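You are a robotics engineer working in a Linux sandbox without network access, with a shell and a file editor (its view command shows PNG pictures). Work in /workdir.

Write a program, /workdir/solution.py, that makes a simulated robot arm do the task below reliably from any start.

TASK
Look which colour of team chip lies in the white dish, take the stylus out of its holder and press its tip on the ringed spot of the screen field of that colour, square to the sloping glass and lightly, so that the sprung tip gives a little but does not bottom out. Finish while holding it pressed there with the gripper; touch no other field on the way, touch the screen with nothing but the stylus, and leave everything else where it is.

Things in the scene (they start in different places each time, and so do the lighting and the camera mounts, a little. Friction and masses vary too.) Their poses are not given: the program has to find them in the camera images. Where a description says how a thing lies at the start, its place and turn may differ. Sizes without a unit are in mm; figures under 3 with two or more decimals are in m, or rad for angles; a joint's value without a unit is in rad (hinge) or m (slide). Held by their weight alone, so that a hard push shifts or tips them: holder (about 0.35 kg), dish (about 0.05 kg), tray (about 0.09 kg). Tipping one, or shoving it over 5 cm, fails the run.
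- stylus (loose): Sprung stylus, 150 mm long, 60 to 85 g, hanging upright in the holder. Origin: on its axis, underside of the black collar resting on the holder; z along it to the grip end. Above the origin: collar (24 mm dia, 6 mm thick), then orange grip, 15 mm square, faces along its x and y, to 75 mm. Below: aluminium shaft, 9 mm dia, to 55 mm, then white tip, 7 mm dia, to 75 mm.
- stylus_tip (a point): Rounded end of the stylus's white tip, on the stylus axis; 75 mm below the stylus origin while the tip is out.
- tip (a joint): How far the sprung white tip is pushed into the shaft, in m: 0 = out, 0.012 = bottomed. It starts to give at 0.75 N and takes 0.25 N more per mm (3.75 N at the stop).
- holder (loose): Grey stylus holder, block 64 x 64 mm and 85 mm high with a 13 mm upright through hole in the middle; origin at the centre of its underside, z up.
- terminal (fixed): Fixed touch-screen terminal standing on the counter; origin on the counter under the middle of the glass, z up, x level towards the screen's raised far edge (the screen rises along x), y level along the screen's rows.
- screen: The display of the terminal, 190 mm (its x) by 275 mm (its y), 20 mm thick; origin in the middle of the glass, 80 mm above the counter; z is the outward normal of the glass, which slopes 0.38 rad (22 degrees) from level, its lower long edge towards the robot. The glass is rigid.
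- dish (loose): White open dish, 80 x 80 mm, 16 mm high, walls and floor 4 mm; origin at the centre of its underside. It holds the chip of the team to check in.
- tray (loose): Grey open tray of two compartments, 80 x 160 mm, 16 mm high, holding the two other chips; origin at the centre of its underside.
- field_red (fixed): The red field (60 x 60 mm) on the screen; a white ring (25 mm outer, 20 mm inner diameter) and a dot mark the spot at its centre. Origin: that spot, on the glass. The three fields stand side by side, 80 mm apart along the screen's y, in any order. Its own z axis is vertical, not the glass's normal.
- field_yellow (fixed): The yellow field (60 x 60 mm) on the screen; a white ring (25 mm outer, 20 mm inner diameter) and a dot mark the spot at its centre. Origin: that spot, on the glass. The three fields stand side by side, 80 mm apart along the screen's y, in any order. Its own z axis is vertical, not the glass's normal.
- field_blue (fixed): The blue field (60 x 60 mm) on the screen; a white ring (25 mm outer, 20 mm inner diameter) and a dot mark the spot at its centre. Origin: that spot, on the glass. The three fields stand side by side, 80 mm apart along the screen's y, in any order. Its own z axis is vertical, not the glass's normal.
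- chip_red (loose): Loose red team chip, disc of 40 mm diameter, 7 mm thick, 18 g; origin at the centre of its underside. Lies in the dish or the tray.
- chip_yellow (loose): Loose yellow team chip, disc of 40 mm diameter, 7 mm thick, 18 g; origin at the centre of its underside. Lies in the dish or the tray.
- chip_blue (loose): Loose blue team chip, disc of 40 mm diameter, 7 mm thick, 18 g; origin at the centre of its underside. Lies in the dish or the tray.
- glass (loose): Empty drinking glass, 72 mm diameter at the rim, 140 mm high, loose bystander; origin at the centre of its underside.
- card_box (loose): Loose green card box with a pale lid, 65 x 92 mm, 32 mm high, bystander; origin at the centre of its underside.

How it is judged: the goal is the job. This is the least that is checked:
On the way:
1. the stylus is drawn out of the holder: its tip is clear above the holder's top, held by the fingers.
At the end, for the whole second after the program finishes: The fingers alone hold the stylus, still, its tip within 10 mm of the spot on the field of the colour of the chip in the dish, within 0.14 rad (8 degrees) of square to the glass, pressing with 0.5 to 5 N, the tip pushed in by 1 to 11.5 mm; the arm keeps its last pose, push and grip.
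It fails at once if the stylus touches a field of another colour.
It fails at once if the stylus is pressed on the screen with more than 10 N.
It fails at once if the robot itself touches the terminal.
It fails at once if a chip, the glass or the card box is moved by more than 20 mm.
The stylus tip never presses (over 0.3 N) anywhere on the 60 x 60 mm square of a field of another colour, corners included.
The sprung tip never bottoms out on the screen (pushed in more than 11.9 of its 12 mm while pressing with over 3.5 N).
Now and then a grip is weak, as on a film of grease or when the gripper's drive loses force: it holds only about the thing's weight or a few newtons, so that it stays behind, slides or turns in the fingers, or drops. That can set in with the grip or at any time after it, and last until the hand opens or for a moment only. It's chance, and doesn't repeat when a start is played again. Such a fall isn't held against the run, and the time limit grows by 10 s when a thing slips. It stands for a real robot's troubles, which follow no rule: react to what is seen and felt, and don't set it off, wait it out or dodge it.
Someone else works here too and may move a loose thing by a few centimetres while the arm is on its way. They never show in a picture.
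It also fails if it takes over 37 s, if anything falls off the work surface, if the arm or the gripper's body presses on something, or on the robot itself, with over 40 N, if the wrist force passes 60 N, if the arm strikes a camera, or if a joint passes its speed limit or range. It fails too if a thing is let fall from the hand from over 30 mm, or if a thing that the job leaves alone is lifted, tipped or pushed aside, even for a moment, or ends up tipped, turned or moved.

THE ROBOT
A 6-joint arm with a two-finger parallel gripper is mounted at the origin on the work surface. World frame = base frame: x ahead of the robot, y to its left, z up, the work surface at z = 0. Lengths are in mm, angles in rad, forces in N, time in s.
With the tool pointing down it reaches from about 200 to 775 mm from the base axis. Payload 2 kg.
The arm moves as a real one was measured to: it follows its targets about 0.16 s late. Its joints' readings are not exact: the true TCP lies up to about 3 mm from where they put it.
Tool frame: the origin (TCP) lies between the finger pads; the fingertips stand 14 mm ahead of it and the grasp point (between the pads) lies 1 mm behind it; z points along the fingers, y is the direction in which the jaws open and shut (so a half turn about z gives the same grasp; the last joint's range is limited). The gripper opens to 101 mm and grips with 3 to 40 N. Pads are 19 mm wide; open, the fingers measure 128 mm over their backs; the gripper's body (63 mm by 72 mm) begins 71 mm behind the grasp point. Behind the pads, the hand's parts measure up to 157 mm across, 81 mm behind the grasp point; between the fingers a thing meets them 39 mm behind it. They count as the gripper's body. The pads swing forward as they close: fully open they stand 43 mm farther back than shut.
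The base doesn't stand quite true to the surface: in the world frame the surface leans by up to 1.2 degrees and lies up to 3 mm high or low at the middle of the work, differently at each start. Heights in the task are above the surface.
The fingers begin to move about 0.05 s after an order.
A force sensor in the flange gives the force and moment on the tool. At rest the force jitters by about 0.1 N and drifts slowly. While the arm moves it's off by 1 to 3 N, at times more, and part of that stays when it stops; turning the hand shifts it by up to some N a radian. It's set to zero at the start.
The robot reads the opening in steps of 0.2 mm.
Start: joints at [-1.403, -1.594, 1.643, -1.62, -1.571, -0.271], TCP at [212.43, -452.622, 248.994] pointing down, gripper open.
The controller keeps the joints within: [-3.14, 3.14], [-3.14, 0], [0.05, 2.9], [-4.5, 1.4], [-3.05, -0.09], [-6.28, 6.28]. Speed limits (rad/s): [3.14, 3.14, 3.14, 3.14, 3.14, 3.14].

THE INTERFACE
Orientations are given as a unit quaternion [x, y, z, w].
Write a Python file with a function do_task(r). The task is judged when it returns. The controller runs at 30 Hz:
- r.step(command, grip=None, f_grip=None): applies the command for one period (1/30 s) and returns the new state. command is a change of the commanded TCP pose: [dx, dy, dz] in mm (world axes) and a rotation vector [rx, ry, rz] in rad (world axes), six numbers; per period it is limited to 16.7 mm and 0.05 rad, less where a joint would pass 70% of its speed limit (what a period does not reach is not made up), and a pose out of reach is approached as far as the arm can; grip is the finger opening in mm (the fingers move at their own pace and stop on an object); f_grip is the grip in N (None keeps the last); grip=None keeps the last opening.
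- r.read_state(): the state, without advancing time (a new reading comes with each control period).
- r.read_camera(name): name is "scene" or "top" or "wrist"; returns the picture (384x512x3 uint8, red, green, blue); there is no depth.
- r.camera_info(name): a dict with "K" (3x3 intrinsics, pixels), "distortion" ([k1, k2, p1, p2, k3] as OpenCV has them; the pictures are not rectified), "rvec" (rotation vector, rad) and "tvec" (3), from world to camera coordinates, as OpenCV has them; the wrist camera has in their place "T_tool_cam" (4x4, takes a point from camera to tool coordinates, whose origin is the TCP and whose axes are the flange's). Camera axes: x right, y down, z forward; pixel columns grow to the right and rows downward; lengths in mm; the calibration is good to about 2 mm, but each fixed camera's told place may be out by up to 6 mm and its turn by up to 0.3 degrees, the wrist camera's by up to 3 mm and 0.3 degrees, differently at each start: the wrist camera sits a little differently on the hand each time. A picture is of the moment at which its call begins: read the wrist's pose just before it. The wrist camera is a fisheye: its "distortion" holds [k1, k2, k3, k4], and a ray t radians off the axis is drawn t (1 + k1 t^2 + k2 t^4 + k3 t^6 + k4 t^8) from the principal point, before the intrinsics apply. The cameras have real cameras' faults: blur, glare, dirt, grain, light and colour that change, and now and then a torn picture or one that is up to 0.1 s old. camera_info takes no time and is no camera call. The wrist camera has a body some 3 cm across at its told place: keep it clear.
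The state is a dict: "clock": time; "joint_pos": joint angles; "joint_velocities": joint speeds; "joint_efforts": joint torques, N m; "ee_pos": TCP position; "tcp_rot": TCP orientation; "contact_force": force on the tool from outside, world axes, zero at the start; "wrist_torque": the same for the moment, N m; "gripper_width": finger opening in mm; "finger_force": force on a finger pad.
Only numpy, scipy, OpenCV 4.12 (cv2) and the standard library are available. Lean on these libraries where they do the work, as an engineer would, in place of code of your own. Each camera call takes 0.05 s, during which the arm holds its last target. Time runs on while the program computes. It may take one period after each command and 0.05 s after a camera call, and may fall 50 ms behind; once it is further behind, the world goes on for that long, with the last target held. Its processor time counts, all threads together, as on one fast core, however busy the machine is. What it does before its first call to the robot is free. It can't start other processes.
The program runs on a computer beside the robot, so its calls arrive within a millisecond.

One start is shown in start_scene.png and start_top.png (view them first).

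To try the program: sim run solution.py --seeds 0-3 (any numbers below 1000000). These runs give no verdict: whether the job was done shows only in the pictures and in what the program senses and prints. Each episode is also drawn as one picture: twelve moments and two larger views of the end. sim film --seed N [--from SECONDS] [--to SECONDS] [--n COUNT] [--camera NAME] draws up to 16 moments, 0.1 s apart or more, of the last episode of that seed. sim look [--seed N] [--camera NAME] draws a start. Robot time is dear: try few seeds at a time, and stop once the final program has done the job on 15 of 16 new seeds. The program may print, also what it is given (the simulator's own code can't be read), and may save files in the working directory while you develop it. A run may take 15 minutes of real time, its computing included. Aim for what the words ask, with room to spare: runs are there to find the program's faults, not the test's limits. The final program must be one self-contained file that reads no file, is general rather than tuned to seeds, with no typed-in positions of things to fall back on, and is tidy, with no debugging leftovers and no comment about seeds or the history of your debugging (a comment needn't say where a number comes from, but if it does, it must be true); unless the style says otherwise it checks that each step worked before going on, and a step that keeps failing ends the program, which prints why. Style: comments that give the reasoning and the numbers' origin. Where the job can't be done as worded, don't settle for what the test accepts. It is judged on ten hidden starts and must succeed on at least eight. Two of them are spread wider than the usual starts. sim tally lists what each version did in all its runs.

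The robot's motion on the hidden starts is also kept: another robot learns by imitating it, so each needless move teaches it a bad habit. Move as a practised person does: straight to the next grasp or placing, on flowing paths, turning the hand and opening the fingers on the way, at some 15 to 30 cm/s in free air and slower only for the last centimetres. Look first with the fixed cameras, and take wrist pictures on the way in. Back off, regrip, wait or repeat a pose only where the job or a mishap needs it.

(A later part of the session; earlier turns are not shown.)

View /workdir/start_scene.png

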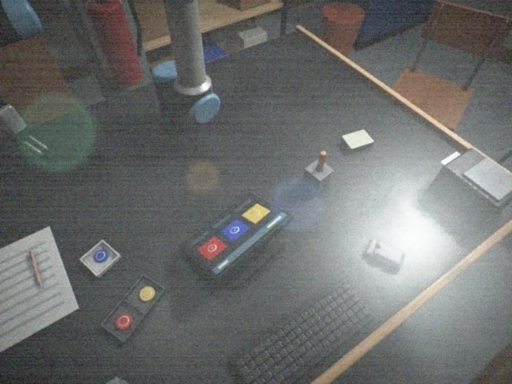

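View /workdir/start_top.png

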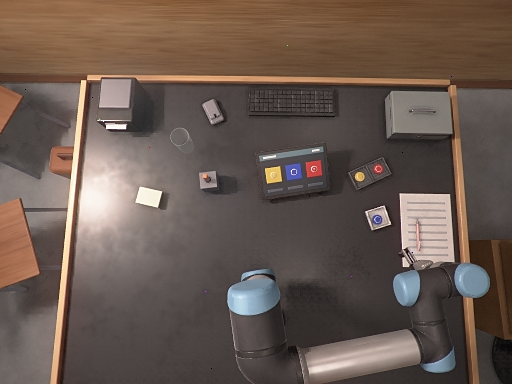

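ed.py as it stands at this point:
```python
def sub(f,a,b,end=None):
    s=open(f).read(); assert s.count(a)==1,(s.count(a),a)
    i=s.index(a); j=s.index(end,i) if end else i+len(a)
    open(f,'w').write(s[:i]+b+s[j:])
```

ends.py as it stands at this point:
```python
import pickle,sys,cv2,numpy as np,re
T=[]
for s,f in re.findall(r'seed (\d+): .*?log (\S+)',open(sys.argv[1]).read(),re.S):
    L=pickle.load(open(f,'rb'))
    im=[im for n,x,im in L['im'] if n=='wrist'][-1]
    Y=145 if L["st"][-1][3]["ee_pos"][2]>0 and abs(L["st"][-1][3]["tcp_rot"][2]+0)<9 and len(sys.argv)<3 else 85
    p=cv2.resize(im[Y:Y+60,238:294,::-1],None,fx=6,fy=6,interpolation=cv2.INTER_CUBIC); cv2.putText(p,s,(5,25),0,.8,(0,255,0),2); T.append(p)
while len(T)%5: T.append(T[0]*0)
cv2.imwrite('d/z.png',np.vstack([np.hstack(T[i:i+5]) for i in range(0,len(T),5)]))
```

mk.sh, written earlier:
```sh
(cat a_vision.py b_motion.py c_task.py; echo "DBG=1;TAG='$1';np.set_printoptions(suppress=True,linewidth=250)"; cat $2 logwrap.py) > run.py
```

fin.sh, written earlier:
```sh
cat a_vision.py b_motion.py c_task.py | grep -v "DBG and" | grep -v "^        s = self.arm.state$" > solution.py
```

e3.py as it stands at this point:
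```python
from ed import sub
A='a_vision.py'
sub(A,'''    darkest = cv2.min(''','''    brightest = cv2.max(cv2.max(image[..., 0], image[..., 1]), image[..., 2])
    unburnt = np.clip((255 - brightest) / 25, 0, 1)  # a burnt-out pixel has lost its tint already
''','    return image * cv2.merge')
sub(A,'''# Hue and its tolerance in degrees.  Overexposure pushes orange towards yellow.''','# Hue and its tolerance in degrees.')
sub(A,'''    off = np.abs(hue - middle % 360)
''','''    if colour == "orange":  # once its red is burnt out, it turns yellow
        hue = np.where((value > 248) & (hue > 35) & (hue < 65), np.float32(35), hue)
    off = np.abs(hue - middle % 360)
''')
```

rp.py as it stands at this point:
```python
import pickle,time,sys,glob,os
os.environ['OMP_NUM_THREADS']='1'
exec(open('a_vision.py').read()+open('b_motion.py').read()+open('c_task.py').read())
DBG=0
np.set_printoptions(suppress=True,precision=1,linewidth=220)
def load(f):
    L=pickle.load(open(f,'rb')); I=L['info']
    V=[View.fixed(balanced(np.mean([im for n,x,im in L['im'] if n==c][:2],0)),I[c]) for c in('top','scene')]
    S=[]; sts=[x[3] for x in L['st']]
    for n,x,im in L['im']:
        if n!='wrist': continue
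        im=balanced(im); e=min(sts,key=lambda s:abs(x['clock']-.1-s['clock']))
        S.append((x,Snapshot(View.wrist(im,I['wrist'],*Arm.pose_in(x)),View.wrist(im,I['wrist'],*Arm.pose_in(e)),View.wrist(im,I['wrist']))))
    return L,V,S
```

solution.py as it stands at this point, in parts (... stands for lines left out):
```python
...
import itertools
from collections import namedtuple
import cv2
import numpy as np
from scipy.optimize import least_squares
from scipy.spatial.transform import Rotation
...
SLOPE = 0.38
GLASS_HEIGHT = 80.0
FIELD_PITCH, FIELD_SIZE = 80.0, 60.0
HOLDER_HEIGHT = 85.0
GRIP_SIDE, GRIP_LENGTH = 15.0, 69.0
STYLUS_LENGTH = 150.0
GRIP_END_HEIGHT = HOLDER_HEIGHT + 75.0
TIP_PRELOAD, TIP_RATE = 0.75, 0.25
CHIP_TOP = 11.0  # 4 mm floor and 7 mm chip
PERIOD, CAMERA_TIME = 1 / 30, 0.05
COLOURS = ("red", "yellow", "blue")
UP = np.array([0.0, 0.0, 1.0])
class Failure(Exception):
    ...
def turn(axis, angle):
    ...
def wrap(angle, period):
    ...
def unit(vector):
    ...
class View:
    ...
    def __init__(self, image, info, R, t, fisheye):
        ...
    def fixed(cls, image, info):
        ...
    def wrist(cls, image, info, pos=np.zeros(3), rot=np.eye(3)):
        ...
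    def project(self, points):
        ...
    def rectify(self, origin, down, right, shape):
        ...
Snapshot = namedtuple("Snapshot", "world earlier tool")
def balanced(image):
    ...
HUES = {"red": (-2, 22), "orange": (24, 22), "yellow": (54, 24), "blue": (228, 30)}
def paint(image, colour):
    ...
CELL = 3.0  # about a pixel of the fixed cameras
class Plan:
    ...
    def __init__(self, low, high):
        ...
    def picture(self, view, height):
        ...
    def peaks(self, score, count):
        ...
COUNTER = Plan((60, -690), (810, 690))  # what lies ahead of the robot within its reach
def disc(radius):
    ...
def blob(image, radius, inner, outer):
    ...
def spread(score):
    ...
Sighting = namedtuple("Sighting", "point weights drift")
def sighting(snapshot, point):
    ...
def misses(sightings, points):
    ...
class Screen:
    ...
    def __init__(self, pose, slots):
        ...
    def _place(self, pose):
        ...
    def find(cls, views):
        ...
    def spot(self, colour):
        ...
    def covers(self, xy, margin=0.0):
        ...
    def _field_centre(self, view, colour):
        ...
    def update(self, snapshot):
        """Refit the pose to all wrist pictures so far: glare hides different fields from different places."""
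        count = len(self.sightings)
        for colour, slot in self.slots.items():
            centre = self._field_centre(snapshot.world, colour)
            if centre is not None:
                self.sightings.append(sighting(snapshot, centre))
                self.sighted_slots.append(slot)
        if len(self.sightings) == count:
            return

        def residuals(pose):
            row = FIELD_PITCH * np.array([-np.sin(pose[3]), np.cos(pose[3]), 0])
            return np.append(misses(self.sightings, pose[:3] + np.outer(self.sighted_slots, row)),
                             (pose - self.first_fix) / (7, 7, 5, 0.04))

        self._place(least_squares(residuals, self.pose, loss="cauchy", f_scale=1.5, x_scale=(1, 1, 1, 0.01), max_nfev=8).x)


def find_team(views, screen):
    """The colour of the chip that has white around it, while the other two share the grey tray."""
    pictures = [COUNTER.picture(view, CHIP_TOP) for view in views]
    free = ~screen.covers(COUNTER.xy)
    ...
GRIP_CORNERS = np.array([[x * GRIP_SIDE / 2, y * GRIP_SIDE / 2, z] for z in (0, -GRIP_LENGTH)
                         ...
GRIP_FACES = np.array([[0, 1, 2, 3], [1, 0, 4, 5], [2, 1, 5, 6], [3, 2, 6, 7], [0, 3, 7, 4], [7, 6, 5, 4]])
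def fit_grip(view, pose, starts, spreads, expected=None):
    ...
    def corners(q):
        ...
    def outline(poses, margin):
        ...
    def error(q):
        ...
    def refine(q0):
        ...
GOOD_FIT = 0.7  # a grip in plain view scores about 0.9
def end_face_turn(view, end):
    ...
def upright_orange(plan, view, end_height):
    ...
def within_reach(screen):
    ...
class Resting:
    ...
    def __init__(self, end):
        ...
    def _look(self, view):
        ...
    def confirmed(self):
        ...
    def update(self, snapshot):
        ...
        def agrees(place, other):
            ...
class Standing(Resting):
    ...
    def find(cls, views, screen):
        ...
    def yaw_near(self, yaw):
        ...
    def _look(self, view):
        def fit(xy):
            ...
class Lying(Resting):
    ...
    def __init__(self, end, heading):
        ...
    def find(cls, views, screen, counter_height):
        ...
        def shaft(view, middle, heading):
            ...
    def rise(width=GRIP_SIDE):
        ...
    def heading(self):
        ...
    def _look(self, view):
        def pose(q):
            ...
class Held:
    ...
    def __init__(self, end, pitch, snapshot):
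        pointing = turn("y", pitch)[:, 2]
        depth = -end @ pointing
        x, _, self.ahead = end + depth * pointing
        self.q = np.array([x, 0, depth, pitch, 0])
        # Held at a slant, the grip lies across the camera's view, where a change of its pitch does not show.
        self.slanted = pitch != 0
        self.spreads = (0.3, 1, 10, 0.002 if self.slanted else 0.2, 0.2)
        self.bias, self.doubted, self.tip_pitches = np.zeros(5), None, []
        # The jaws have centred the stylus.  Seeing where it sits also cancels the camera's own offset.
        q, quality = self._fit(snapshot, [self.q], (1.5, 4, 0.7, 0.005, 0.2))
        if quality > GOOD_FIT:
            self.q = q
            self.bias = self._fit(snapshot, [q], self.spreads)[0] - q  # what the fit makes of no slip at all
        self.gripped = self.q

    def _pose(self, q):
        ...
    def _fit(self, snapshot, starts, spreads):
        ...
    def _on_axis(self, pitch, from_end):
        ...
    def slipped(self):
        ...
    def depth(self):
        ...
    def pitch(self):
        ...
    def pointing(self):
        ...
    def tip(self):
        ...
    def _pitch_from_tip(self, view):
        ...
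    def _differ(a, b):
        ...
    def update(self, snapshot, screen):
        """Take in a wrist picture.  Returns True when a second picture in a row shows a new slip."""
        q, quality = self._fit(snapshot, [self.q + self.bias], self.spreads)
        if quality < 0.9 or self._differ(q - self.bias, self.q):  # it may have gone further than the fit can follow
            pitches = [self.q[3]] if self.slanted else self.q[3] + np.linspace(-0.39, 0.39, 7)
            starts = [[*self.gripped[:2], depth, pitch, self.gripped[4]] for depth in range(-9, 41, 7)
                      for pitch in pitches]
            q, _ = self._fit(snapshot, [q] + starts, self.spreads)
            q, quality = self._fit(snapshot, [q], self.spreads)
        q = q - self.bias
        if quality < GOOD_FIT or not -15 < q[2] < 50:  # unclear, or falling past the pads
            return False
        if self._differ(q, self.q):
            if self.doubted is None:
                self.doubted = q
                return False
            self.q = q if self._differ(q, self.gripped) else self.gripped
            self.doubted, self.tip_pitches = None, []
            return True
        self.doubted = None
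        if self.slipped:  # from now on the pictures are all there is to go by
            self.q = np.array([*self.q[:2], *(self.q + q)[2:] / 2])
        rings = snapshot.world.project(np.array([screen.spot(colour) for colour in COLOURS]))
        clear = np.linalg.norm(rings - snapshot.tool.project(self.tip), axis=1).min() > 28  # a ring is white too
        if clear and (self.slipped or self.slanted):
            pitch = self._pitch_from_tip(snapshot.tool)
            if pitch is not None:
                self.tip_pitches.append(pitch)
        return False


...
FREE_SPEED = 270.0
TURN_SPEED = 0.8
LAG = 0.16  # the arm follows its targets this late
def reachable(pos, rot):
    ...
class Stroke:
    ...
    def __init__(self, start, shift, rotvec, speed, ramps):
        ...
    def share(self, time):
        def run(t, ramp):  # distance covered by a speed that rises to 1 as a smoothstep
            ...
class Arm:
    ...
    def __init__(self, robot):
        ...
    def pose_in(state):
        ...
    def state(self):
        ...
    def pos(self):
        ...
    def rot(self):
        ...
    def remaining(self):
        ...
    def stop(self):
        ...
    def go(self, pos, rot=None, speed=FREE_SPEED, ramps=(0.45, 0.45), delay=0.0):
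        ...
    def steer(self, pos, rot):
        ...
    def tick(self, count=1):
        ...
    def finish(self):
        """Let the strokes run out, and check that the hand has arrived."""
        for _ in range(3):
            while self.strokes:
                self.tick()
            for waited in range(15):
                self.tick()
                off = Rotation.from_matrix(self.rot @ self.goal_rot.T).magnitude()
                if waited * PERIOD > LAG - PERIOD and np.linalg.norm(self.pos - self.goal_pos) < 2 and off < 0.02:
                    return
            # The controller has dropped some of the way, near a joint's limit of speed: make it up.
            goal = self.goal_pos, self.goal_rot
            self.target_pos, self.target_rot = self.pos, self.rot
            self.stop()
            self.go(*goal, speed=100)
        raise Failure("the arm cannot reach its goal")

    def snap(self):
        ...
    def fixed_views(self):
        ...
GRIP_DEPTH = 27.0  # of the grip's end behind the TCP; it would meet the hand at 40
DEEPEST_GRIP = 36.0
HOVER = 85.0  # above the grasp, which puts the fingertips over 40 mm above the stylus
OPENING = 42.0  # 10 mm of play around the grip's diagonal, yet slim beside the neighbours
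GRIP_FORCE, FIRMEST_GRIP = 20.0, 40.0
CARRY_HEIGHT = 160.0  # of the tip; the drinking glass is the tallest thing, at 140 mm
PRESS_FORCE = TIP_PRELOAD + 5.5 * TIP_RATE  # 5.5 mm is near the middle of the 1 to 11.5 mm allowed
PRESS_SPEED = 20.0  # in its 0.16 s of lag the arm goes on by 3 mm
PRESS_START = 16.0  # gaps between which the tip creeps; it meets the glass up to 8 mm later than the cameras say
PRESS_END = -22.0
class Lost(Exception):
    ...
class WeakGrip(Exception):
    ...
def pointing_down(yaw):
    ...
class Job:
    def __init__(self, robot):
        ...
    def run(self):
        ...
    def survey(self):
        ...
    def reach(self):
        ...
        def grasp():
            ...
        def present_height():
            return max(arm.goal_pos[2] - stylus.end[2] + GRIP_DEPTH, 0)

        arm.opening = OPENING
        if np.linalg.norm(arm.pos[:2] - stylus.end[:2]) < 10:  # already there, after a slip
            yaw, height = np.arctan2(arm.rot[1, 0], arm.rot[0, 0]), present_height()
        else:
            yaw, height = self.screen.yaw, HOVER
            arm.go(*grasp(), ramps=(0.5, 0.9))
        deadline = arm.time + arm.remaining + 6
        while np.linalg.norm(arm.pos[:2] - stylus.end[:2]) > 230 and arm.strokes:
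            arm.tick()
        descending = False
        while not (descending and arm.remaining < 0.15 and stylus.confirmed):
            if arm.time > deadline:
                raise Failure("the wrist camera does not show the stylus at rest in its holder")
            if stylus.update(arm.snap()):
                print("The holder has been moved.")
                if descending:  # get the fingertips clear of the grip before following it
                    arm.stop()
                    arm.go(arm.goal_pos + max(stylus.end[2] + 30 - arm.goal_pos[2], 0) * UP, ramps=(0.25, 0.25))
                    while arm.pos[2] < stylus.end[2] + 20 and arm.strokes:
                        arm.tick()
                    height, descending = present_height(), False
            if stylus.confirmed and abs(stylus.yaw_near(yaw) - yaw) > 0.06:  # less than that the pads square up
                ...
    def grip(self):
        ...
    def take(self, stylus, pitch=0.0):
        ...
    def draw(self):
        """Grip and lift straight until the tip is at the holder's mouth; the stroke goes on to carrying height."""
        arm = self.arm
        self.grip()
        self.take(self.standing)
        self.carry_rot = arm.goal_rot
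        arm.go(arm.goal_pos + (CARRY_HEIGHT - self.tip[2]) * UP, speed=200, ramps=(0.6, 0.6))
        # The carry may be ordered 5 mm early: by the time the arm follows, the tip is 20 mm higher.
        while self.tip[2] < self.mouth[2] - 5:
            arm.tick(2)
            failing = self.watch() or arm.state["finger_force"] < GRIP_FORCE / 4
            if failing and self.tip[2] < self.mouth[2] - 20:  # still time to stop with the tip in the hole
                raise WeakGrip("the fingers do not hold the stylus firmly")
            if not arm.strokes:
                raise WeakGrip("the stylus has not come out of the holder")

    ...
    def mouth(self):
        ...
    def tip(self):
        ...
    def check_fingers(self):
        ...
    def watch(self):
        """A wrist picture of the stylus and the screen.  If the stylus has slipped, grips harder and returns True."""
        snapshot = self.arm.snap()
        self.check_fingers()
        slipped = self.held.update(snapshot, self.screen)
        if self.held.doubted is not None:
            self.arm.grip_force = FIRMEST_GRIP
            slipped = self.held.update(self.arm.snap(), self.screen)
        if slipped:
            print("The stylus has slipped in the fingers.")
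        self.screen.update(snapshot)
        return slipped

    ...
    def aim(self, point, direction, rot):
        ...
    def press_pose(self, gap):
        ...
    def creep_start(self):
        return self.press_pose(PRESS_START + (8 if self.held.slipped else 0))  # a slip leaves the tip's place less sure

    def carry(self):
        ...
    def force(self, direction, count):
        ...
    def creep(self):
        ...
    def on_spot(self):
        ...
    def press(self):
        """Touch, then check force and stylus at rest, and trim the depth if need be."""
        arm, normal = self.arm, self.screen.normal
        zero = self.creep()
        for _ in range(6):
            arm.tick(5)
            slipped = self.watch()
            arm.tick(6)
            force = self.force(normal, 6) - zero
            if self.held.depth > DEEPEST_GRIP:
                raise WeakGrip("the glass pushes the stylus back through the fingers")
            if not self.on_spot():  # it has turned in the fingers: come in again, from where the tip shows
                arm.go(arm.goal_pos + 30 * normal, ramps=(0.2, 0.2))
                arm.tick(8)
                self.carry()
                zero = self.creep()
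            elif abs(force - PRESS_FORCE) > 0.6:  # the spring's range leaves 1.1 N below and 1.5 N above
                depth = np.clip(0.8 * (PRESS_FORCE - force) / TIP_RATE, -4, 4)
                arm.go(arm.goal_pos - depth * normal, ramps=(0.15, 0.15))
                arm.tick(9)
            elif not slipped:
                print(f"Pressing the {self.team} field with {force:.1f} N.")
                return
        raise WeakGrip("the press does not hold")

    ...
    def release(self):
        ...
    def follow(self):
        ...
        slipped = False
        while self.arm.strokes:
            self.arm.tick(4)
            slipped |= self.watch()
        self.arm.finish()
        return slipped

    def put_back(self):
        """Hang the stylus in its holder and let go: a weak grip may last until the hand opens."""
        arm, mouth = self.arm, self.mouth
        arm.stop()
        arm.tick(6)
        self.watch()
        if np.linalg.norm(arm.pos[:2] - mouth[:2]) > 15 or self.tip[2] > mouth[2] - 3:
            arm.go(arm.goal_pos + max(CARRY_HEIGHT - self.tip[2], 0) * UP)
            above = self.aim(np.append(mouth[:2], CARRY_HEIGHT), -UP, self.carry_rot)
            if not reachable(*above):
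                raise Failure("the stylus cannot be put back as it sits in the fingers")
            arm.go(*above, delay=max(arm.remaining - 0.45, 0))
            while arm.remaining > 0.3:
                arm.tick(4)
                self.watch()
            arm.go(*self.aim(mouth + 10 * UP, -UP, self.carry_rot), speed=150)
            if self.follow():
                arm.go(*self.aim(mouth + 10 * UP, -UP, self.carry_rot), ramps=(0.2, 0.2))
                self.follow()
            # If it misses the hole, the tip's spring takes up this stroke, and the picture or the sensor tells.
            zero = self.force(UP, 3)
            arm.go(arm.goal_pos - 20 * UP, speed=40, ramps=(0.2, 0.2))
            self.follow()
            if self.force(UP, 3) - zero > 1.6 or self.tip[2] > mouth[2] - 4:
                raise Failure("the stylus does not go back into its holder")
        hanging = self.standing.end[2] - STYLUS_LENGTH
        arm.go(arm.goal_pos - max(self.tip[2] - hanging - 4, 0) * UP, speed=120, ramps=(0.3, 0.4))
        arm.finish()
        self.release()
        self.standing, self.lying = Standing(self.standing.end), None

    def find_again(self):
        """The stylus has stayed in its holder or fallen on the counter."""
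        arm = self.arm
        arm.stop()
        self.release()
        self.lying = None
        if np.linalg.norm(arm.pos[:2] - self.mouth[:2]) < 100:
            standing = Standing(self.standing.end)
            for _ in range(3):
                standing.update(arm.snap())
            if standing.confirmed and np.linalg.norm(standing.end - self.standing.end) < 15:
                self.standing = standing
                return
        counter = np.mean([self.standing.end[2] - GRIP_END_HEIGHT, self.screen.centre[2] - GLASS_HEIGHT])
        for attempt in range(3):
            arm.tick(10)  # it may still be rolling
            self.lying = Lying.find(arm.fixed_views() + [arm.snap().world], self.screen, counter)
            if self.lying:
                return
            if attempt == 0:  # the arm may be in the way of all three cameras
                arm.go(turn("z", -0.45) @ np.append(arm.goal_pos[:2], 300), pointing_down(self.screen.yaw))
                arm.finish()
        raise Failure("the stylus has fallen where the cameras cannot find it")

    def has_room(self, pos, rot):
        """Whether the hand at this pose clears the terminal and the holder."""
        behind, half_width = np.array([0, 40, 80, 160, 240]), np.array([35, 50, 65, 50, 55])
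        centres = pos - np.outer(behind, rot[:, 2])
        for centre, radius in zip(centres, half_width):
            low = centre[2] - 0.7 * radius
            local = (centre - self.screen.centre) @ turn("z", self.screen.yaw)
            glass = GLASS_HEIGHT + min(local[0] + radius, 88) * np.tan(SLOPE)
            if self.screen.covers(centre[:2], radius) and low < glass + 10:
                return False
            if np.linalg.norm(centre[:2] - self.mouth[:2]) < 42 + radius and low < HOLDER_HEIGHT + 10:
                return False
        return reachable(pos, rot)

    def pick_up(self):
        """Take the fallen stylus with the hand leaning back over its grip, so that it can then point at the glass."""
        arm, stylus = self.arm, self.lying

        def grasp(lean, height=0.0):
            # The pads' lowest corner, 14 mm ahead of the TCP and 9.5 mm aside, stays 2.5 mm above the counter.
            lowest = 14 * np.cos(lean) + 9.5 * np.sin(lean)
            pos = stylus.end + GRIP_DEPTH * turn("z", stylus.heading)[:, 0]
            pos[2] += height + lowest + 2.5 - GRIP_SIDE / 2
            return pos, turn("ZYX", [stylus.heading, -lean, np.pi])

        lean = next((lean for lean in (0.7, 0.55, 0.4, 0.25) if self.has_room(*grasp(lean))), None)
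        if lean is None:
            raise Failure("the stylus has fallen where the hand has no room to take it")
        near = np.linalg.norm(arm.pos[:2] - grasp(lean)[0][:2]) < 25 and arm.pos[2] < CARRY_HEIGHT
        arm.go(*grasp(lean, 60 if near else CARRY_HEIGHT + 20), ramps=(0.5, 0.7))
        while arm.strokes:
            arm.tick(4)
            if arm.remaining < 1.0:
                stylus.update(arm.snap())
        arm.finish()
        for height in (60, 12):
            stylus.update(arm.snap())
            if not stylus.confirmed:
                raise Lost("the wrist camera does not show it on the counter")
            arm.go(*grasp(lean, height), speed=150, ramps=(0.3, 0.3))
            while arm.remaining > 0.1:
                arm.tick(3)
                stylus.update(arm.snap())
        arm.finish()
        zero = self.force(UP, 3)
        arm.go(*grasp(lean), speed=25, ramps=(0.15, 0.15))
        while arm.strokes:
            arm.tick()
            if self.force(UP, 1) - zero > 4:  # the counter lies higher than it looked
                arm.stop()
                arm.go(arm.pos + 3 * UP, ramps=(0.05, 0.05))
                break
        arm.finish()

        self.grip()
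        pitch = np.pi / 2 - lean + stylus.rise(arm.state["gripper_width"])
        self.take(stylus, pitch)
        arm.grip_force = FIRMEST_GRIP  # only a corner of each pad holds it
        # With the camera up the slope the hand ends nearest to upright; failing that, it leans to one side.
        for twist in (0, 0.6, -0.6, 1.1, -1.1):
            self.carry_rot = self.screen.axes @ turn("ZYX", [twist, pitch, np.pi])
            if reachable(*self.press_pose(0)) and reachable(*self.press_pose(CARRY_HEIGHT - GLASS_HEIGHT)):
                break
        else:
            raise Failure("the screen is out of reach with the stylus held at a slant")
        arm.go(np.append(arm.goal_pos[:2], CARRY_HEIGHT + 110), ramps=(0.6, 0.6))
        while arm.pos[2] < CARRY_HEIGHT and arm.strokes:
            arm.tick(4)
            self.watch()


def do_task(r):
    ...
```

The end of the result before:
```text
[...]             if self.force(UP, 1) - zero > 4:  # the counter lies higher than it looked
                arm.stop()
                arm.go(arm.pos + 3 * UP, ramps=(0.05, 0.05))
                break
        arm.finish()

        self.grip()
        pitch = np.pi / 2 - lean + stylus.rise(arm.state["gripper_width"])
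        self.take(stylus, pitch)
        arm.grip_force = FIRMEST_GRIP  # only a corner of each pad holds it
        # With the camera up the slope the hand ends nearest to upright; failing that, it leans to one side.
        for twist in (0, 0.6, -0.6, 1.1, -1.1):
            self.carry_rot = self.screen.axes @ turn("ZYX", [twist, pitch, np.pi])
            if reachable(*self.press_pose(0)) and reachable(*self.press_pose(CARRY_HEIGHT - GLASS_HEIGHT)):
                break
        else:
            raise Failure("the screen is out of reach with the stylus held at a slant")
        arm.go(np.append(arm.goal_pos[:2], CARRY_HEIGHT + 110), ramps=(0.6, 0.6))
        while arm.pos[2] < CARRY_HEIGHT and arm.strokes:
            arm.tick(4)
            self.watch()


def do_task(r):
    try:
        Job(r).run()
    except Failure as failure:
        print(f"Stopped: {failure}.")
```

```bash
cd /workdir; cat > e11.py <<'E'
from ed import sub
A='a_vision.py'; C='c_task.py'
sub(A,'''        self._place(least_squares(residuals, self.pose, loss="cauchy", f_scale=1.5, x_scale=(1, 1, 1, 0.01), max_nfev=8).x)
''','''        fit = least_squares(residuals, self.pose, loss="cauchy", f_scale=1.5, x_scale=(1, 1, 1, 0.01), max_nfev=8)
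        self._place(fit.x)
''')
sub(A,'''        if quality < GOOD_FIT or not -15 < q[2] < 50:  # unclear, or falling past the pads
''','''        self.seen = quality > GOOD_FIT and -12 < q[2] < 50  # neither unclear nor beyond the fingertips
        if not self.seen:
''')
sub(A,'self.bias, self.doubted, self.tip_pitches = np.zeros(5), None, []','self.bias, self.seen, self.doubted, self.tip_pitches = np.zeros(5), True, None, []')
sub(C,'''        return self.press_pose(PRESS_START + (8 if self.held.slipped else 0))  # a slip leaves the tip's place less sure
''','''        """Further out after a slip, which leaves the tip's place less sure."""
        return self.press_pose(PRESS_START + (8 if self.held.slipped else 0))
''')
sub(C,'# less than that the pads square up','# less is not worth a turn')
sub(C,'the tip is 20 mm higher','the tip is over 20 mm higher')
sub(C,'''        arm.tick(6)
        self.watch()
        if np.linalg.norm(arm.pos[:2] - mouth''','''        arm.tick(6)
        for _ in range(3):
            self.watch()
            if self.held.seen:
                break
        else:  # shut fingers must not come down on a stylus that has already left them
            raise Lost("the wrist camera does not show it in the fingers")
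        if np.linalg.norm(arm.pos[:2] - mouth''')
sub(C,'''        hanging = self.standing''','''        fall = self.tip[2] - (self.standing.end[2] - STYLUS_LENGTH)
        if fall > 10:
            arm.go(arm.goal_pos - (fall - 4) * UP, speed=120, ramps=(0.3, 0.4))
            arm.finish()
''','        self.release()\n        self.standing, self.lying')
sub(C,'''        behind, half_width =''','''        # The hand as a row of balls, sized generously for the part-open fingers, the body and the flange.
        behind, half_width =''')
sub(C,'''            if np.linalg.norm(centre[:2] - self.mouth[:2]) < 42 + radius and low < HOLDER_HEIGHT + 10:
''','''            holder_corner = 32 * np.sqrt(2)
            if np.linalg.norm(centre[:2] - self.mouth[:2]) < holder_corner + radius and low < HOLDER_HEIGHT + 10:
''')
sub(C,'''        for height in (60, 12):
''','''        for height in (60, 12):  # down in two stages, each aimed by the pictures of the one before
''')
E
python3 e11.py; (echo "PLAN={811:('drop',0.72),2882:('blip',3.1),750:('stay',0.55)}"; cat inj.py) > i.py; sh mk.sh Inj5 i.py; sim run run.py --seeds 12,17,19 > i.log; grep -vE " see |  held " i.log;python3 ends.py i.log; sh fin.sh; awk 'length>120{print FNR}' solution.py; grep -n DBG solution.py
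```

View /workdir/d/z.png

```text
seed 12: ran (14.78 s, 2.77 s of it while the program computed)
  peaks (forces smoothed over 0.04 s; joint_speed as a share of its limit): {'wrist_N': 2.03, 'joint_speed': 0.4}
  printed:
    INJECT drop 0.72
    stylus strength 73 10
    yellow [477. -48.  80.] [570. 255. 160.]
    grip 5.3167 14.527999999999999 18.66657167673111 [571.7 253.7 133.1] [-0.6 -0.1  1.4]
      settle [-0.14  0.   26.33  0.    0.  ] [-0.9  -0.01 25.97  0.    0.04] 0.96
    INJECT on 6.0
    Looking for the stylus: the fingers are empty.
    lying [(19, 582, 321, 4.71), (14, 519, 333, 5.5), (12, 519, 333, 2.09), (11, 516, 339, 5.76), (11, 519, 333, 2.36), (10, 522, 330, 4.97), (10, 582, 321, 4.45)]
    lying [(27, 564, 408, 4.97), (25, 561, 405, 4.45), (19, 519, 336, 5.5), (14, 564, 411, 5.24), (11, 516, 339, 5.76), (11, 519, 336, 2.36), (9, 522, 330, 4.97)]
    lying [(29, 564, 408, 4.97), (28, 561, 405, 4.45), (19, 519, 336, 5.5), (15, 564, 411, 5.24), (11, 516, 339, 5.76), (10, 519, 336, 2.36), (9, 570, 378, 4.71)]
    Stopped: the stylus has fallen where the cameras cannot find it.
    log /workdir/d/rInj5_811_5146.pkl end 13.4833
seed 17: ran (15.03 s, 0.05 s of it while the program computed)
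  peaks (forces smoothed over 0.04 s; joint_speed as a share of its limit): {'wrist_N': 2.33, 'joint_speed': 0.25}
  printed:
    INJECT blip 3.1
    stylus strength 43 10
    red [558. -49.  80.] [486. 255. 160.]
    grip 5.3667 14.527999999999999 18.8166806101799 [491.8 245.3 136.2] [-1.4 -1.2  1.9]
      settle [-0.13  0.   27.33  0.    0.  ] [-0.09 -0.74 27.46  0.    0.01] 0.95
    INJECT on 8.4167
    [-0.2  0.1 -0.1  0.6  0.2 -0.3 -0.3 -0.2  0.1  0.9  1.6  1.9]
    The stylus has slipped in the fingers.
    force 2.3 depth 1.9 False
    [-0.3  0.1  0.4  0.2  0.2 -0.2  0.   0.   0.3  0.1 -0.2  0.  -0.1 -0.7  0.  -0.6 -0.1 -0.3 -0.1  0.2  0.3  0.2  0.2  0.2 -0.  -0.  -0.1 -0.4 -0.7  0.1 -0.2  0.1 -0.5 -0.1  0.1 -0.3  0.   1.1  1.1  1.5  1.5]
    force 2.05 depth 4.3 True
    Pressing the red field with 2.1 N.
    log /workdir/d/rInj5_2882_5027.pkl end 13.7333
seed 19: ran (19.53 s, 0.05 s of it while the program computed)
  peaks (forces smoothed over 0.04 s; joint_speed as a share of its limit): {'wrist_N': 29.61, 'joint_speed': 0.29}
  printed:
    INJECT stay 0.55
    stylus strength 70 10
    yellow [467.  -7.  80.] [531. 378. 160.]
    grip 5.65 14.527999999999999 19.416074752807617 [533.1 377.  134.8] [-0.4  0.6  1. ]
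      settle [-0.05  0.   26.8   0.    0.  ] [-1.1  -1.33 26.6   0.    0.02] 0.97
    INJECT on 6.1833
    Gripping anew: the fingers do not hold the stylus firmly.
    The stylus has slipped in the fingers.
    grip 12.2667 14.527999999999999 19.630752503871918 [533.2 378.2 134.8] [-0.5 -0.8  1.7]
      settle [-0.15  0.   26.8   0.    0.  ] [-0.29 -1.31 26.47 -0.    0.02] 0.98
    [-0.   0.6  0.1  0.5  0.6  0.3  0.2  0.6  0.4  0.2 -0.  -0.1  0.1  0.  -0.6  0.  -0.3 -0.5 -0.1  0.3  0.2  0.2 -0.2  0.   0.5 -0.1 -0.4 -0.3 -0.1  0.1 -0.2 -0.3  0.1 -0.2 -0.1 -0.6 -1.1 -0.4  0.1 -0.1 -0.2 -0.8  0.3  0.2  0.3  0.4  0.9  1.3  1.7
      1.8]
    force 2.37 depth 15.2 True
    Pressing the yellow field with 2.4 N.
    log /workdir/d/rInj5_750_5256.pkl end 18.2333
seed 12 drawn, picture: /workdir/pics/film_50_12.png
seed 17 drawn, picture: /workdir/pics/film_50_17.png
seed 19 drawn, picture: /workdir/pics/film_50_19.png
3 run
761
```

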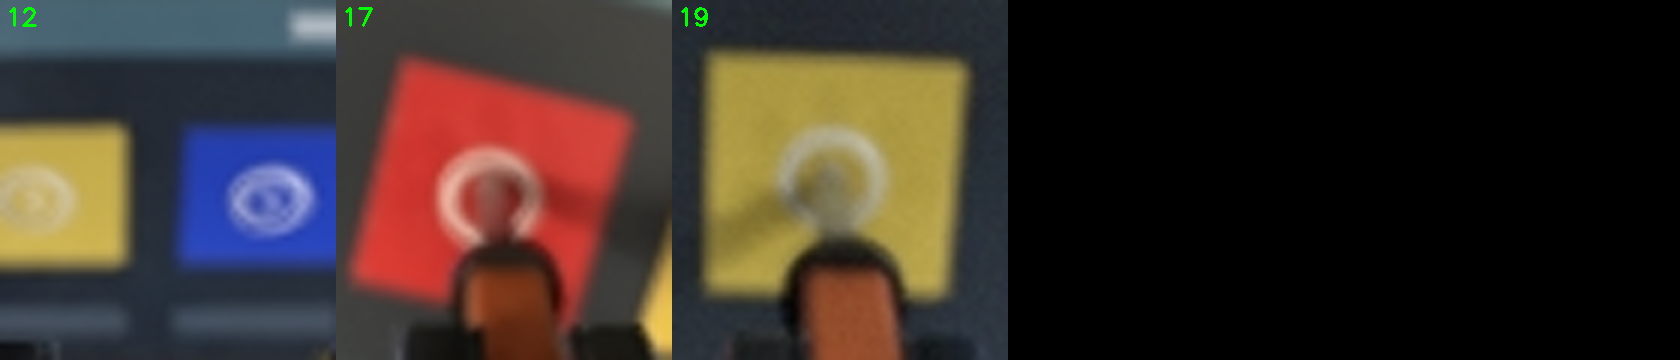

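```bash
cd /workdir; awk '/^seed 12: /,/^seed 17: /' i.log | sed -n '/INJECT on/,/lying/p' | cut -c1-140;  awk '/^seed 19: /,/^seed 12 dr/' i.log | sed -n '/INJECT on/,/grip 12/p' | cut -c1-140; python3 - <<'E'
import pickle,numpy as np,cv2
L=pickle.load(open('d/rInj5_750_5256.pkl','rb'))
for c,g,f,x in L['st'][::4]:
    if 6<x['clock']<12.2: print(round(x['clock'],2),g,x['ee_pos'].round(),round(x['gripper_width'],1),round(x['finger_force'],1),x['contact_force'].round())
W=[(x['clock'],im) for n,x,im in L['im'] if n=='wrist' and 6<x['clock']<11][:16]
T=[cv2.putText(cv2.resize(im[140:250,235:305,::-1],None,fx=3,fy=3),'%.1f'%t,(3,20),0,.7,(0,255,0),2) for t,im in W]
cv2.imwrite('d/z.png',np.vstack([np.hstack(T[:8]),np.hstack(T[8:])]))
E
```

View /workdir/d/z.png

```text
    INJECT on 6.0
    6.10 z 187 w 17.7 f 0.0 [471.4 -51.1  83.6] 14  held [-0.11 -0.56 -9.06 -0.   -0.01] 0.98 0.0
      held [ -0.11  -1.57 -41.93   0.13  -0.  ] 0.93 0.0
    6.40 z 245 w 17.9 f 0.0 [471.4 -51.2  83.5] 17  held [ -0.14  -3.15 -38.85   0.24   0.08] 0.7 0.0
      held [ -0.12  -4.44 -43.25   0.25   0.09] 0.72 0.0
    6.70 z 279 w 8.9 f 0.0 [471.5 -51.   83.6] 20  held [0. 0. 0. 0. 0.] 0.0 0.0
      held [0. 0. 0. 0. 0.] 0.0 0.0
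    Looking for the stylus: the fingers are empty.
    lying [(19, 582, 321, 4.71), (14, 519, 333, 5.5), (12, 519, 333, 2.09), (11, 516, 339, 5.76), (11, 519, 333, 2.36), (10, 522, 330, 4.97)
    INJECT on 6.1833
    6.28 z 163 w 15.9 f 0.0 [460.9 -13.9  79.8] 11  held [-0.08 -0.02 -0.28  0.   -0.01] 0.97 0.0
    Gripping anew: the fingers do not hold the stylus firmly.
    6.57 z 193 w 15.9 f 0.0 [460.4 -15.1  79.4] 14  held [ -0.06   1.1  -34.83   0.12   0.02] 0.89 0.0
      held [ -0.2    0.89 -34.61   0.13   0.03] 0.88 0.0
    The stylus has slipped in the fingers.
      see [628. 368. 333.] [533.4 378.2 161.6] 0.95 [533.  377.1 161.6]
      see [628. 368. 333.] [532.9 378.3 161.6] 0.95 [533.4 378.2 161.6]
      see [629. 368. 333.] [533.  378.5 161.6] 0.95 [533.1 378.3 161.6]
      see [629. 369. 327.] [532.9 378.3 161.6] 0.95 [533.1 378.3 161.6]
      see [629. 369. 313.] [533.9 378.2 161.7] 0.94 [533.1 378.3 161.7]
    grip 12.2667 14.527999999999999 19.630752503871918 [533.2 378.2 134.8] [-0.5 -0.8  1.7]
6.1 0.0 [533. 377. 142.] 14.5 19.3 [-0.  0. -2.]
6.28 16 [533. 377. 163.] 15.9 0.0 [-1.  0. -2.]
6.47 16 [533. 377. 189.] 15.9 0.0 [-0.  0.  0.]
6.65 16 [533. 377. 194.] 15.9 0.0 [-1.  0. -1.]
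6.83 16 [533. 377. 194.] 15.9 0.0 [-1.  1. -0.]
6.97 16 [533. 377. 192.] 15.9 0.0 [ 0.  0. -1.]
7.1 16 [533. 377. 187.] 15.9 0.0 [-1.  1.  0.]
7.23 16 [533. 377. 180.] 15.9 0.0 [-1. -0. -1.]
7.37 16 [533. 377. 176.] 16.1 7.8 [-2. -1. 15.]
7.5 16 [534. 377. 175.] 16.1 11.1 [-3. -3. 22.]
7.63 16 [534. 377. 175.] 16.1 11.7 [-3. -3. 23.]
7.77 16 [534. 377. 175.] 16.1 11.8 [-3. -3. 23.]
7.9 16 [534. 377. 175.] 16.1 11.8 [-3. -3. 23.]
8.03 16 [534. 377. 175.] 16.1 11.8 [-3. -3. 23.]
8.17 16 [534. 377. 175.] 16.1 12.2 [-3. -3. 24.]
8.3 16 [534. 377. 175.] 16.1 13.3 [-4. -3. 27.]
8.43 16 [534. 377. 175.] 16.1 15.2 [-4. -3. 30.]
8.57 16 [533. 377. 173.] 16.1 0.0 [-0.  1. -0.]
8.7 16 [532. 377. 171.] 15.9 0.0 [-1.  0. -0.]
8.83 16 [532. 377. 170.] 15.9 0.0 [-1.  1. -1.]
8.97 16 [532. 377. 170.] 15.9 0.0 [-1.  1. -0.]
9.1 16 [532. 377. 170.] 15.9 0.0 [-1.  1. -1.]
9.23 16 [532. 377. 170.] 15.9 0.0 [-1.  1. -0.]
9.37 16 [532. 377. 170.] 15.9 0.0 [-1.  1. -0.]
9.5 16 [532. 377. 170.] 15.9 0.0 [-1.  1. -0.]
9.63 16 [532. 377. 170.] 15.9 0.0 [-1.  1. -0.]
9.77 16 [532. 377. 171.] 15.9 0.0 [-1.  1. -0.]
9.9 16 [532. 377. 171.] 15.9 0.0 [-0.  1. -0.]
10.03 16 [533. 377. 172.] 15.9 0.0 [-1.  1. -1.]
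10.17 16 [533. 377. 173.] 15.9 0.0 [-0.  0. -1.]
10.3 16 [533. 377. 173.] 15.9 0.0 [-1. -0. -0.]
10.43 16 [533. 377. 173.] 15.9 0.0 [-1.  0. -1.]
10.57 42.0 [533. 377. 173.] 25.2 0.0 [-0.  0. -1.]
10.7 42.0 [533. 377. 173.] 41.3 0.0 [-0.  0. -1.]
10.88 42.0 [533. 377. 173.] 42.0 0.0 [-1.  0. -1.]
11.07 42.0 [533. 377. 173.] 42.0 0.0 [-1. -0. -0.]
11.25 42.0 [533. 378. 169.] 42.0 0.0 [-1.  0.  1.]
11.43 42.0 [533. 378. 155.] 42.0 0.0 [-0.  0.  0.]
11.62 42.0 [533. 378. 142.] 42.0 0.0 [-1.  0.  0.]
11.75 42.0 [533. 378. 137.] 42.0 0.0 [-0.  0. -0.]
11.88 42.0 [533. 378. 135.] 42.0 0.0 [-0.  0. -0.]
12.07 0.0 [533. 378. 135.] 30.6 0.0 [-0.  0.  0.]
Traceback (most recent call last):
  File "<stdin>", line 7, in <module>
ValueError: need at least one array to concatenate
```

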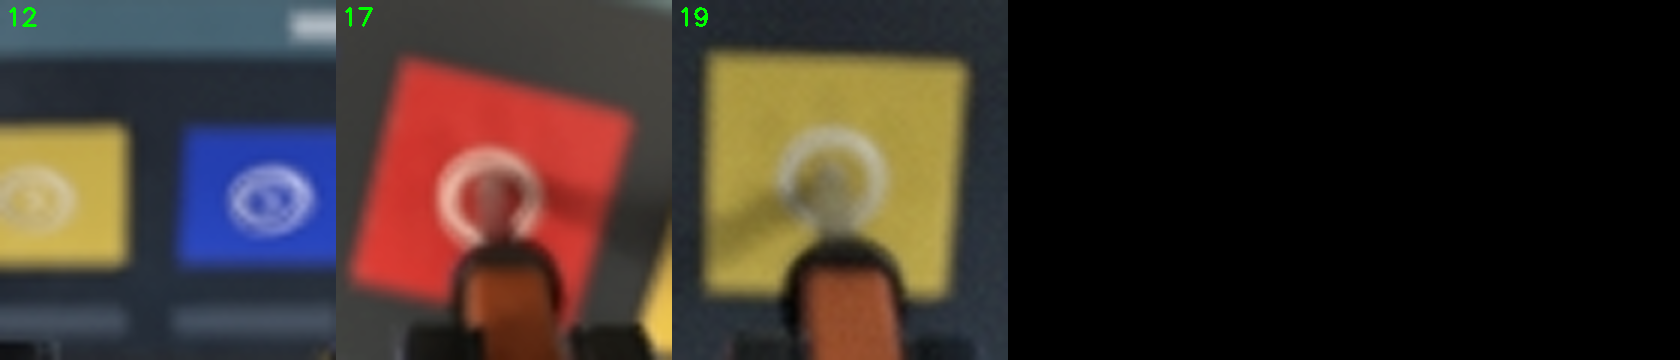

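```bash
cd /workdir; cat > e12.py <<'E'
from ed import sub
B='b_motion.py'; C='c_task.py'
sub(B,'''            # The controller has dropped''','''            if np.linalg.norm(self.state["contact_force"]) > 20:  # twice what the sensor's offset reaches
                raise Failure("the hand is blocked")
            # The controller has dropped''')
sub(C,'''        if slipped:
            print("The stylus has slipped''','''        if not self.held.seen and self.arm.state["finger_force"] < 0.5:
            raise Lost("it is neither seen nor felt in the fingers")
        if slipped:
            print("The stylus has slipped''')
sub(C,'''    def put_back(self):''','''    def seated(self, tolerance):
        """Whether the wrist camera shows the stylus hanging in its holder as before."""
        standing = Standing(self.standing.end)
        for _ in range(3):
            standing.update(self.arm.snap())
        return standing.confirmed and np.linalg.norm(standing.end - self.standing.end) < tolerance

    def put_back(self):
        """Hang the stylus in its holder and let go: a weak grip may last until the hand opens."""
        arm = self.arm
        arm.stop()
        arm.tick(6)
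        over_holder = np.linalg.norm(arm.pos[:2] - self.mouth[:2]) < 15
        # If it has stayed in its seat, lowering the shut fingers would only ram it.
        if not (over_holder and self.seated(4)):
            self.watch()
            if not over_holder or self.tip[2] > self.mouth[2] - 3:
                self.thread_into_holder()
            zero, fall = self.force(UP, 3), self.tip[2] - (self.standing.end[2] - STYLUS_LENGTH)
            arm.go(arm.goal_pos - max(fall - 4, 0) * UP, speed=50, ramps=(0.2, 0.2))
            while arm.strokes and self.force(UP, 1) - zero < 4:
                arm.tick()
                self.check_fingers()
            if arm.strokes:  # seated sooner than expected
                arm.stop()
                arm.go(arm.pos + UP, ramps=(0.05, 0.05))
            arm.tick(4)
        self.release()
        self.standing, self.lying = Standing(self.standing.end), None

    def thread_into_holder(self):
        arm, mouth = self.arm, self.mouth
        arm.go(arm.goal_pos + max(CARRY_HEIGHT - self.tip[2], 0) * UP)
        above = self.aim(np.append(mouth[:2], CARRY_HEIGHT), -UP, self.carry_rot)
        if not reachable(*above):
            raise Failure("the stylus cannot be put back as it sits in the fingers")
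        arm.go(*above, delay=max(arm.remaining - 0.45, 0))
        while arm.remaining > 0.3:
            arm.tick(4)
            self.watch()
        arm.go(*self.aim(mouth + 10 * UP, -UP, self.carry_rot), speed=150)
        if self.follow():
            arm.go(*self.aim(mouth + 10 * UP, -UP, self.carry_rot), ramps=(0.2, 0.2))
            self.follow()
        # If it misses the hole, the tip's spring takes up this stroke, and the picture or the sensor tells.
        zero = self.force(UP, 3)
        arm.go(arm.goal_pos - 20 * UP, speed=40, ramps=(0.2, 0.2))
        self.follow()
        if self.force(UP, 3) - zero > 1.6 or self.tip[2] > mouth[2] - 4:
            raise Failure("the stylus does not go back into its holder")

    def find_again(self):
        """The stylus has stayed in its holder, dropped back into it or fallen on the counter."""
        arm = self.arm
        arm.stop()
        self.release()
        self.lying = None
        counter = np.mean([self.standing.end[2] - GRIP_END_HEIGHT, self.screen.centre[2] - GLASS_HEIGHT])
        for attempt in range(3):
            if self.seated(15):
                self.standing = Standing(self.standing.end)
                return
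            arm.tick(6)  # it may still be rolling
            views = arm.fixed_views()
            standing = Standing.find(views, self.screen)
            if standing and np.linalg.norm(standing.end - self.standing.end) < 60:
                self.standing = standing
                return
            self.lying = Lying.find(views + [arm.snap().world], self.screen, counter)
            if self.lying:
                return
            if attempt == 0:  # the arm may be in the way of all three cameras
                arm.go(turn("z", -0.45) @ np.append(arm.goal_pos[:2], 300), pointing_down(self.screen.yaw))
                arm.finish()
        raise Failure("the stylus has fallen where the cameras cannot find it")

''','    def has_room')
sub(C,'''            holder_corner = 32 * np.sqrt(2)
''','')
sub(C,'''        centres = pos - np.outer(behind, rot[:, 2])
''','''        centres = pos - np.outer(behind, rot[:, 2])
        holder_corner = 32 * np.sqrt(2)
''')
E
python3 e12.py; (echo "PLAN={811:('drop',0.72),2882:('putback',99),750:('stay',0.55),2555:('drop',2.1)}"; cat inj.py) > i.py; sh mk.sh Inj6 i.py; sim run run.py --seeds 12,13,17,19 > i.log; grep -vE " see |  held |^    \[|settle|strength" i.log; sh fin.sh; awk 'length>120{print FNR": "$0}' solution.py
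```

```text
seed 12: ran (15.92 s, 0.05 s of it while the program computed)
  peaks (forces smoothed over 0.04 s; joint_speed as a share of its limit): {'wrist_N': 1.89, 'joint_speed': 0.29}
  printed:
    INJECT drop 0.72
    yellow [477. -48.  80.] [570. 255. 160.]
    grip 5.3167 14.527999999999999 18.66657167673111 [571.7 253.7 133.1] [-0.6 -0.1  1.4]
    INJECT on 6.0
    Looking for the stylus: it is neither seen nor felt in the fingers.
    grip 9.3833 14.527999999999999 18.073181211948395 [571.7 254.4 133.8] [-0.6 -0.3  1.6]
    force 2.1 depth 8.4 True
    Pressing the yellow field with 2.1 N.
    log /workdir/d/rInj6_811_5146.pkl end 14.6167
seed 13: ran (23.69 s, 0.94 s of it while the program computed)
  peaks (forces smoothed over 0.04 s; joint_speed as a share of its limit): {'wrist_N': 5.2, 'joint_speed': 0.45}
  printed:
    INJECT drop 2.1
    yellow [ 635.52493046 -194.31124081   80.        ] [462. 240. 160.]
    grip 5.45 14.527999999999999 19.190150499343872 [457.1 232.9 133. ] [ 2.8 -2.2  1.1]
    INJECT on 7.5167
    Looking for the stylus: it is neither seen nor felt in the fingers.
    lying [(88, 444, -144, 0.79), (88, 444, -144, 1.05), (76, 444, -138, 1.05), (72, 444, -138, 0.79), (15, 444, -144, 4.19), (13, 444, -144, 3.93), (11, 498, -579, 4.97)]
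    lean 0.7 [ 419.60481605 -168.39518395    8.9132283 ] 0.7853981633974483
    grip 15.825 13.847 18.505195677280426 [ 441.6 -147.    22.3] [ 2.1 -3.8  1.6]
    force 2.21 depth 5.4 True
    Pressing the yellow field with 2.2 N.
    log /workdir/d/rInj6_2555_5142.pkl end 22.3917
seed 17: ran (26.32 s, 0.05 s of it while the program computed)
  peaks (forces smoothed over 0.04 s; joint_speed as a share of its limit): {'wrist_N': 2.33, 'joint_speed': 0.25}
  printed:
    INJECT putback 99
    red [558. -49.  80.] [486. 255. 160.]
    grip 5.3667 14.527999999999999 18.8166806101799 [491.8 245.3 136.2] [-1.4 -1.2  1.9]
    force 2.26 depth 10.2 True
    Pressing the red field with 2.3 N.
    Gripping anew: forced.
    grip 17.7167 14.527999999999999 19.172283411026 [491.3 244.5 136.7] [-1.8 -0.6  1.6]
    Gripping anew: the fingers do not hold the stylus firmly.
    grip 19.8 14.527999999999999 19.159027934074402 [491.3 244.6 136.7] [-1.7 -0.8  1.4]
    force 2.48 depth 12.7 True
    Pressing the red field with 2.5 N.
    log /workdir/d/rInj6_2882_5027.pkl end 25.0167
seed 19: ran (16.67 s, 0.11 s of it while the program computed)
  peaks (forces smoothed over 0.04 s; joint_speed as a share of its limit): {'wrist_N': 1.71, 'joint_speed': 0.29}
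  printed:
    INJECT stay 0.55
    yellow [467.  -7.  80.] [531. 378. 160.]
    grip 5.65 14.527999999999999 19.416074752807617 [533.1 377.  134.8] [-0.4  0.6  1. ]
    INJECT on 6.1833
    Gripping anew: the fingers do not hold the stylus firmly.
    grip 9.7167 14.527999999999999 20.289420783519745 [535.2 377.5 140. ] [-0.7  0.8 -0.3]
    force 1.75 depth 7.8 True
    Pressing the yellow field with 1.7 N.
    log /workdir/d/rInj6_750_5256.pkl end 15.3167
seed 12 drawn, picture: /workdir/pics/film_54_12.png
seed 13 drawn, picture: /workdir/pics/film_54_13.png
seed 17 drawn, picture: /workdir/pics/film_54_17.png
seed 19 drawn, picture: /workdir/pics/film_54_19.png
4 run
763:         return [View.fixed(balanced(np.mean([self.robot.read_camera(name) for _ in range(2)], axis=0, dtype=np.float32)),
```

```bash
cd /workdir; python3 - <<'E'
from ed import sub
s=open('b_motion.py').read(); i=s.index('        return [View.fixed(balanced')
open('b_motion.py','w').write(s[:i]+'''        means = {name: np.mean([self.robot.read_camera(name) for _ in range(2)], axis=0, dtype=np.float32)
                 for name in ("top", "scene")}
        return [View.fixed(balanced(image), self.info[name]) for name, image in means.items()]
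''')
E
sh fin.sh; sim run solution.py --seeds 1000-1007 | tee f1.log
```

```text
seed 1000: ran (15.54 s, 0.07 s of it while the program computed)
  peaks (forces smoothed over 0.04 s; joint_speed as a share of its limit): {'wrist_N': 4.26, 'joint_speed': 0.29}
  printed:
    The stylus has slipped in the fingers.
    Gripping anew: the fingers do not hold the stylus firmly.
    Pressing the yellow field with 2.7 N.
seed 1001: ran (11.37 s, 0.07 s of it while the program computed)
  peaks (forces smoothed over 0.04 s; joint_speed as a share of its limit): {'wrist_N': 1.95, 'joint_speed': 0.3}
  printed:
    Pressing the blue field with 1.7 N.
seed 1002: ran (12.91 s, 0.07 s of it while the program computed)
  peaks (forces smoothed over 0.04 s; joint_speed as a share of its limit): {'wrist_N': 1.89, 'joint_speed': 0.3}
  printed:
    Pressing the blue field with 2.0 N.
seed 1003: ran (11.97 s, 0.07 s of it while the program computed)
  peaks (forces smoothed over 0.04 s; joint_speed as a share of its limit): {'wrist_N': 3.09, 'joint_speed': 0.29}
  printed:
    Pressing the red field with 2.4 N.
seed 1004: ran (14.27 s, 0.06 s of it while the program computed)
  peaks (forces smoothed over 0.04 s; joint_speed as a share of its limit): {'wrist_N': 2.63, 'joint_speed': 0.26}
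  printed:
    Gripping anew: the fingers do not hold the stylus firmly.
    Pressing the yellow field with 2.1 N.
seed 1005: ran (12.23 s, 0.07 s of it while the program computed)
  peaks (forces smoothed over 0.04 s; joint_speed as a share of its limit): {'wrist_N': 1.85, 'joint_speed': 0.29}
  printed:
    Pressing the yellow field with 1.8 N.
seed 1006: ran (12.62 s, 0.07 s of it while the program computed)
  peaks (forces smoothed over 0.04 s; joint_speed as a share of its limit): {'wrist_N': 1.84, 'joint_speed': 0.34}
  printed:
    Pressing the blue field with 2.5 N.
seed 1007: ran (13.31 s, 0.06 s of it while the program computed)
  peaks (forces smoothed over 0.04 s; joint_speed as a share of its limit): {'wrist_N': 1.76, 'joint_speed': 0.29}
  printed:
    Pressing the blue field with 1.8 N.
seed 1000 drawn, picture: /workdir/pics/film_62_1000.png
seed 1001 drawn, picture: /workdir/pics/film_62_1001.png
seed 1002 drawn, picture: /workdir/pics/film_62_1002.png
seed 1003 drawn, picture: /workdir/pics/film_62_1003.png
seed 1004 drawn, picture: /workdir/pics/film_62_1004.png
seed 1005 drawn, picture: /workdir/pics/film_62_1005.png
seed 1006 drawn, picture: /workdir/pics/film_62_1006.png
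seed 1007 drawn, picture: /workdir/pics/film_62_1007.png
8 run
```

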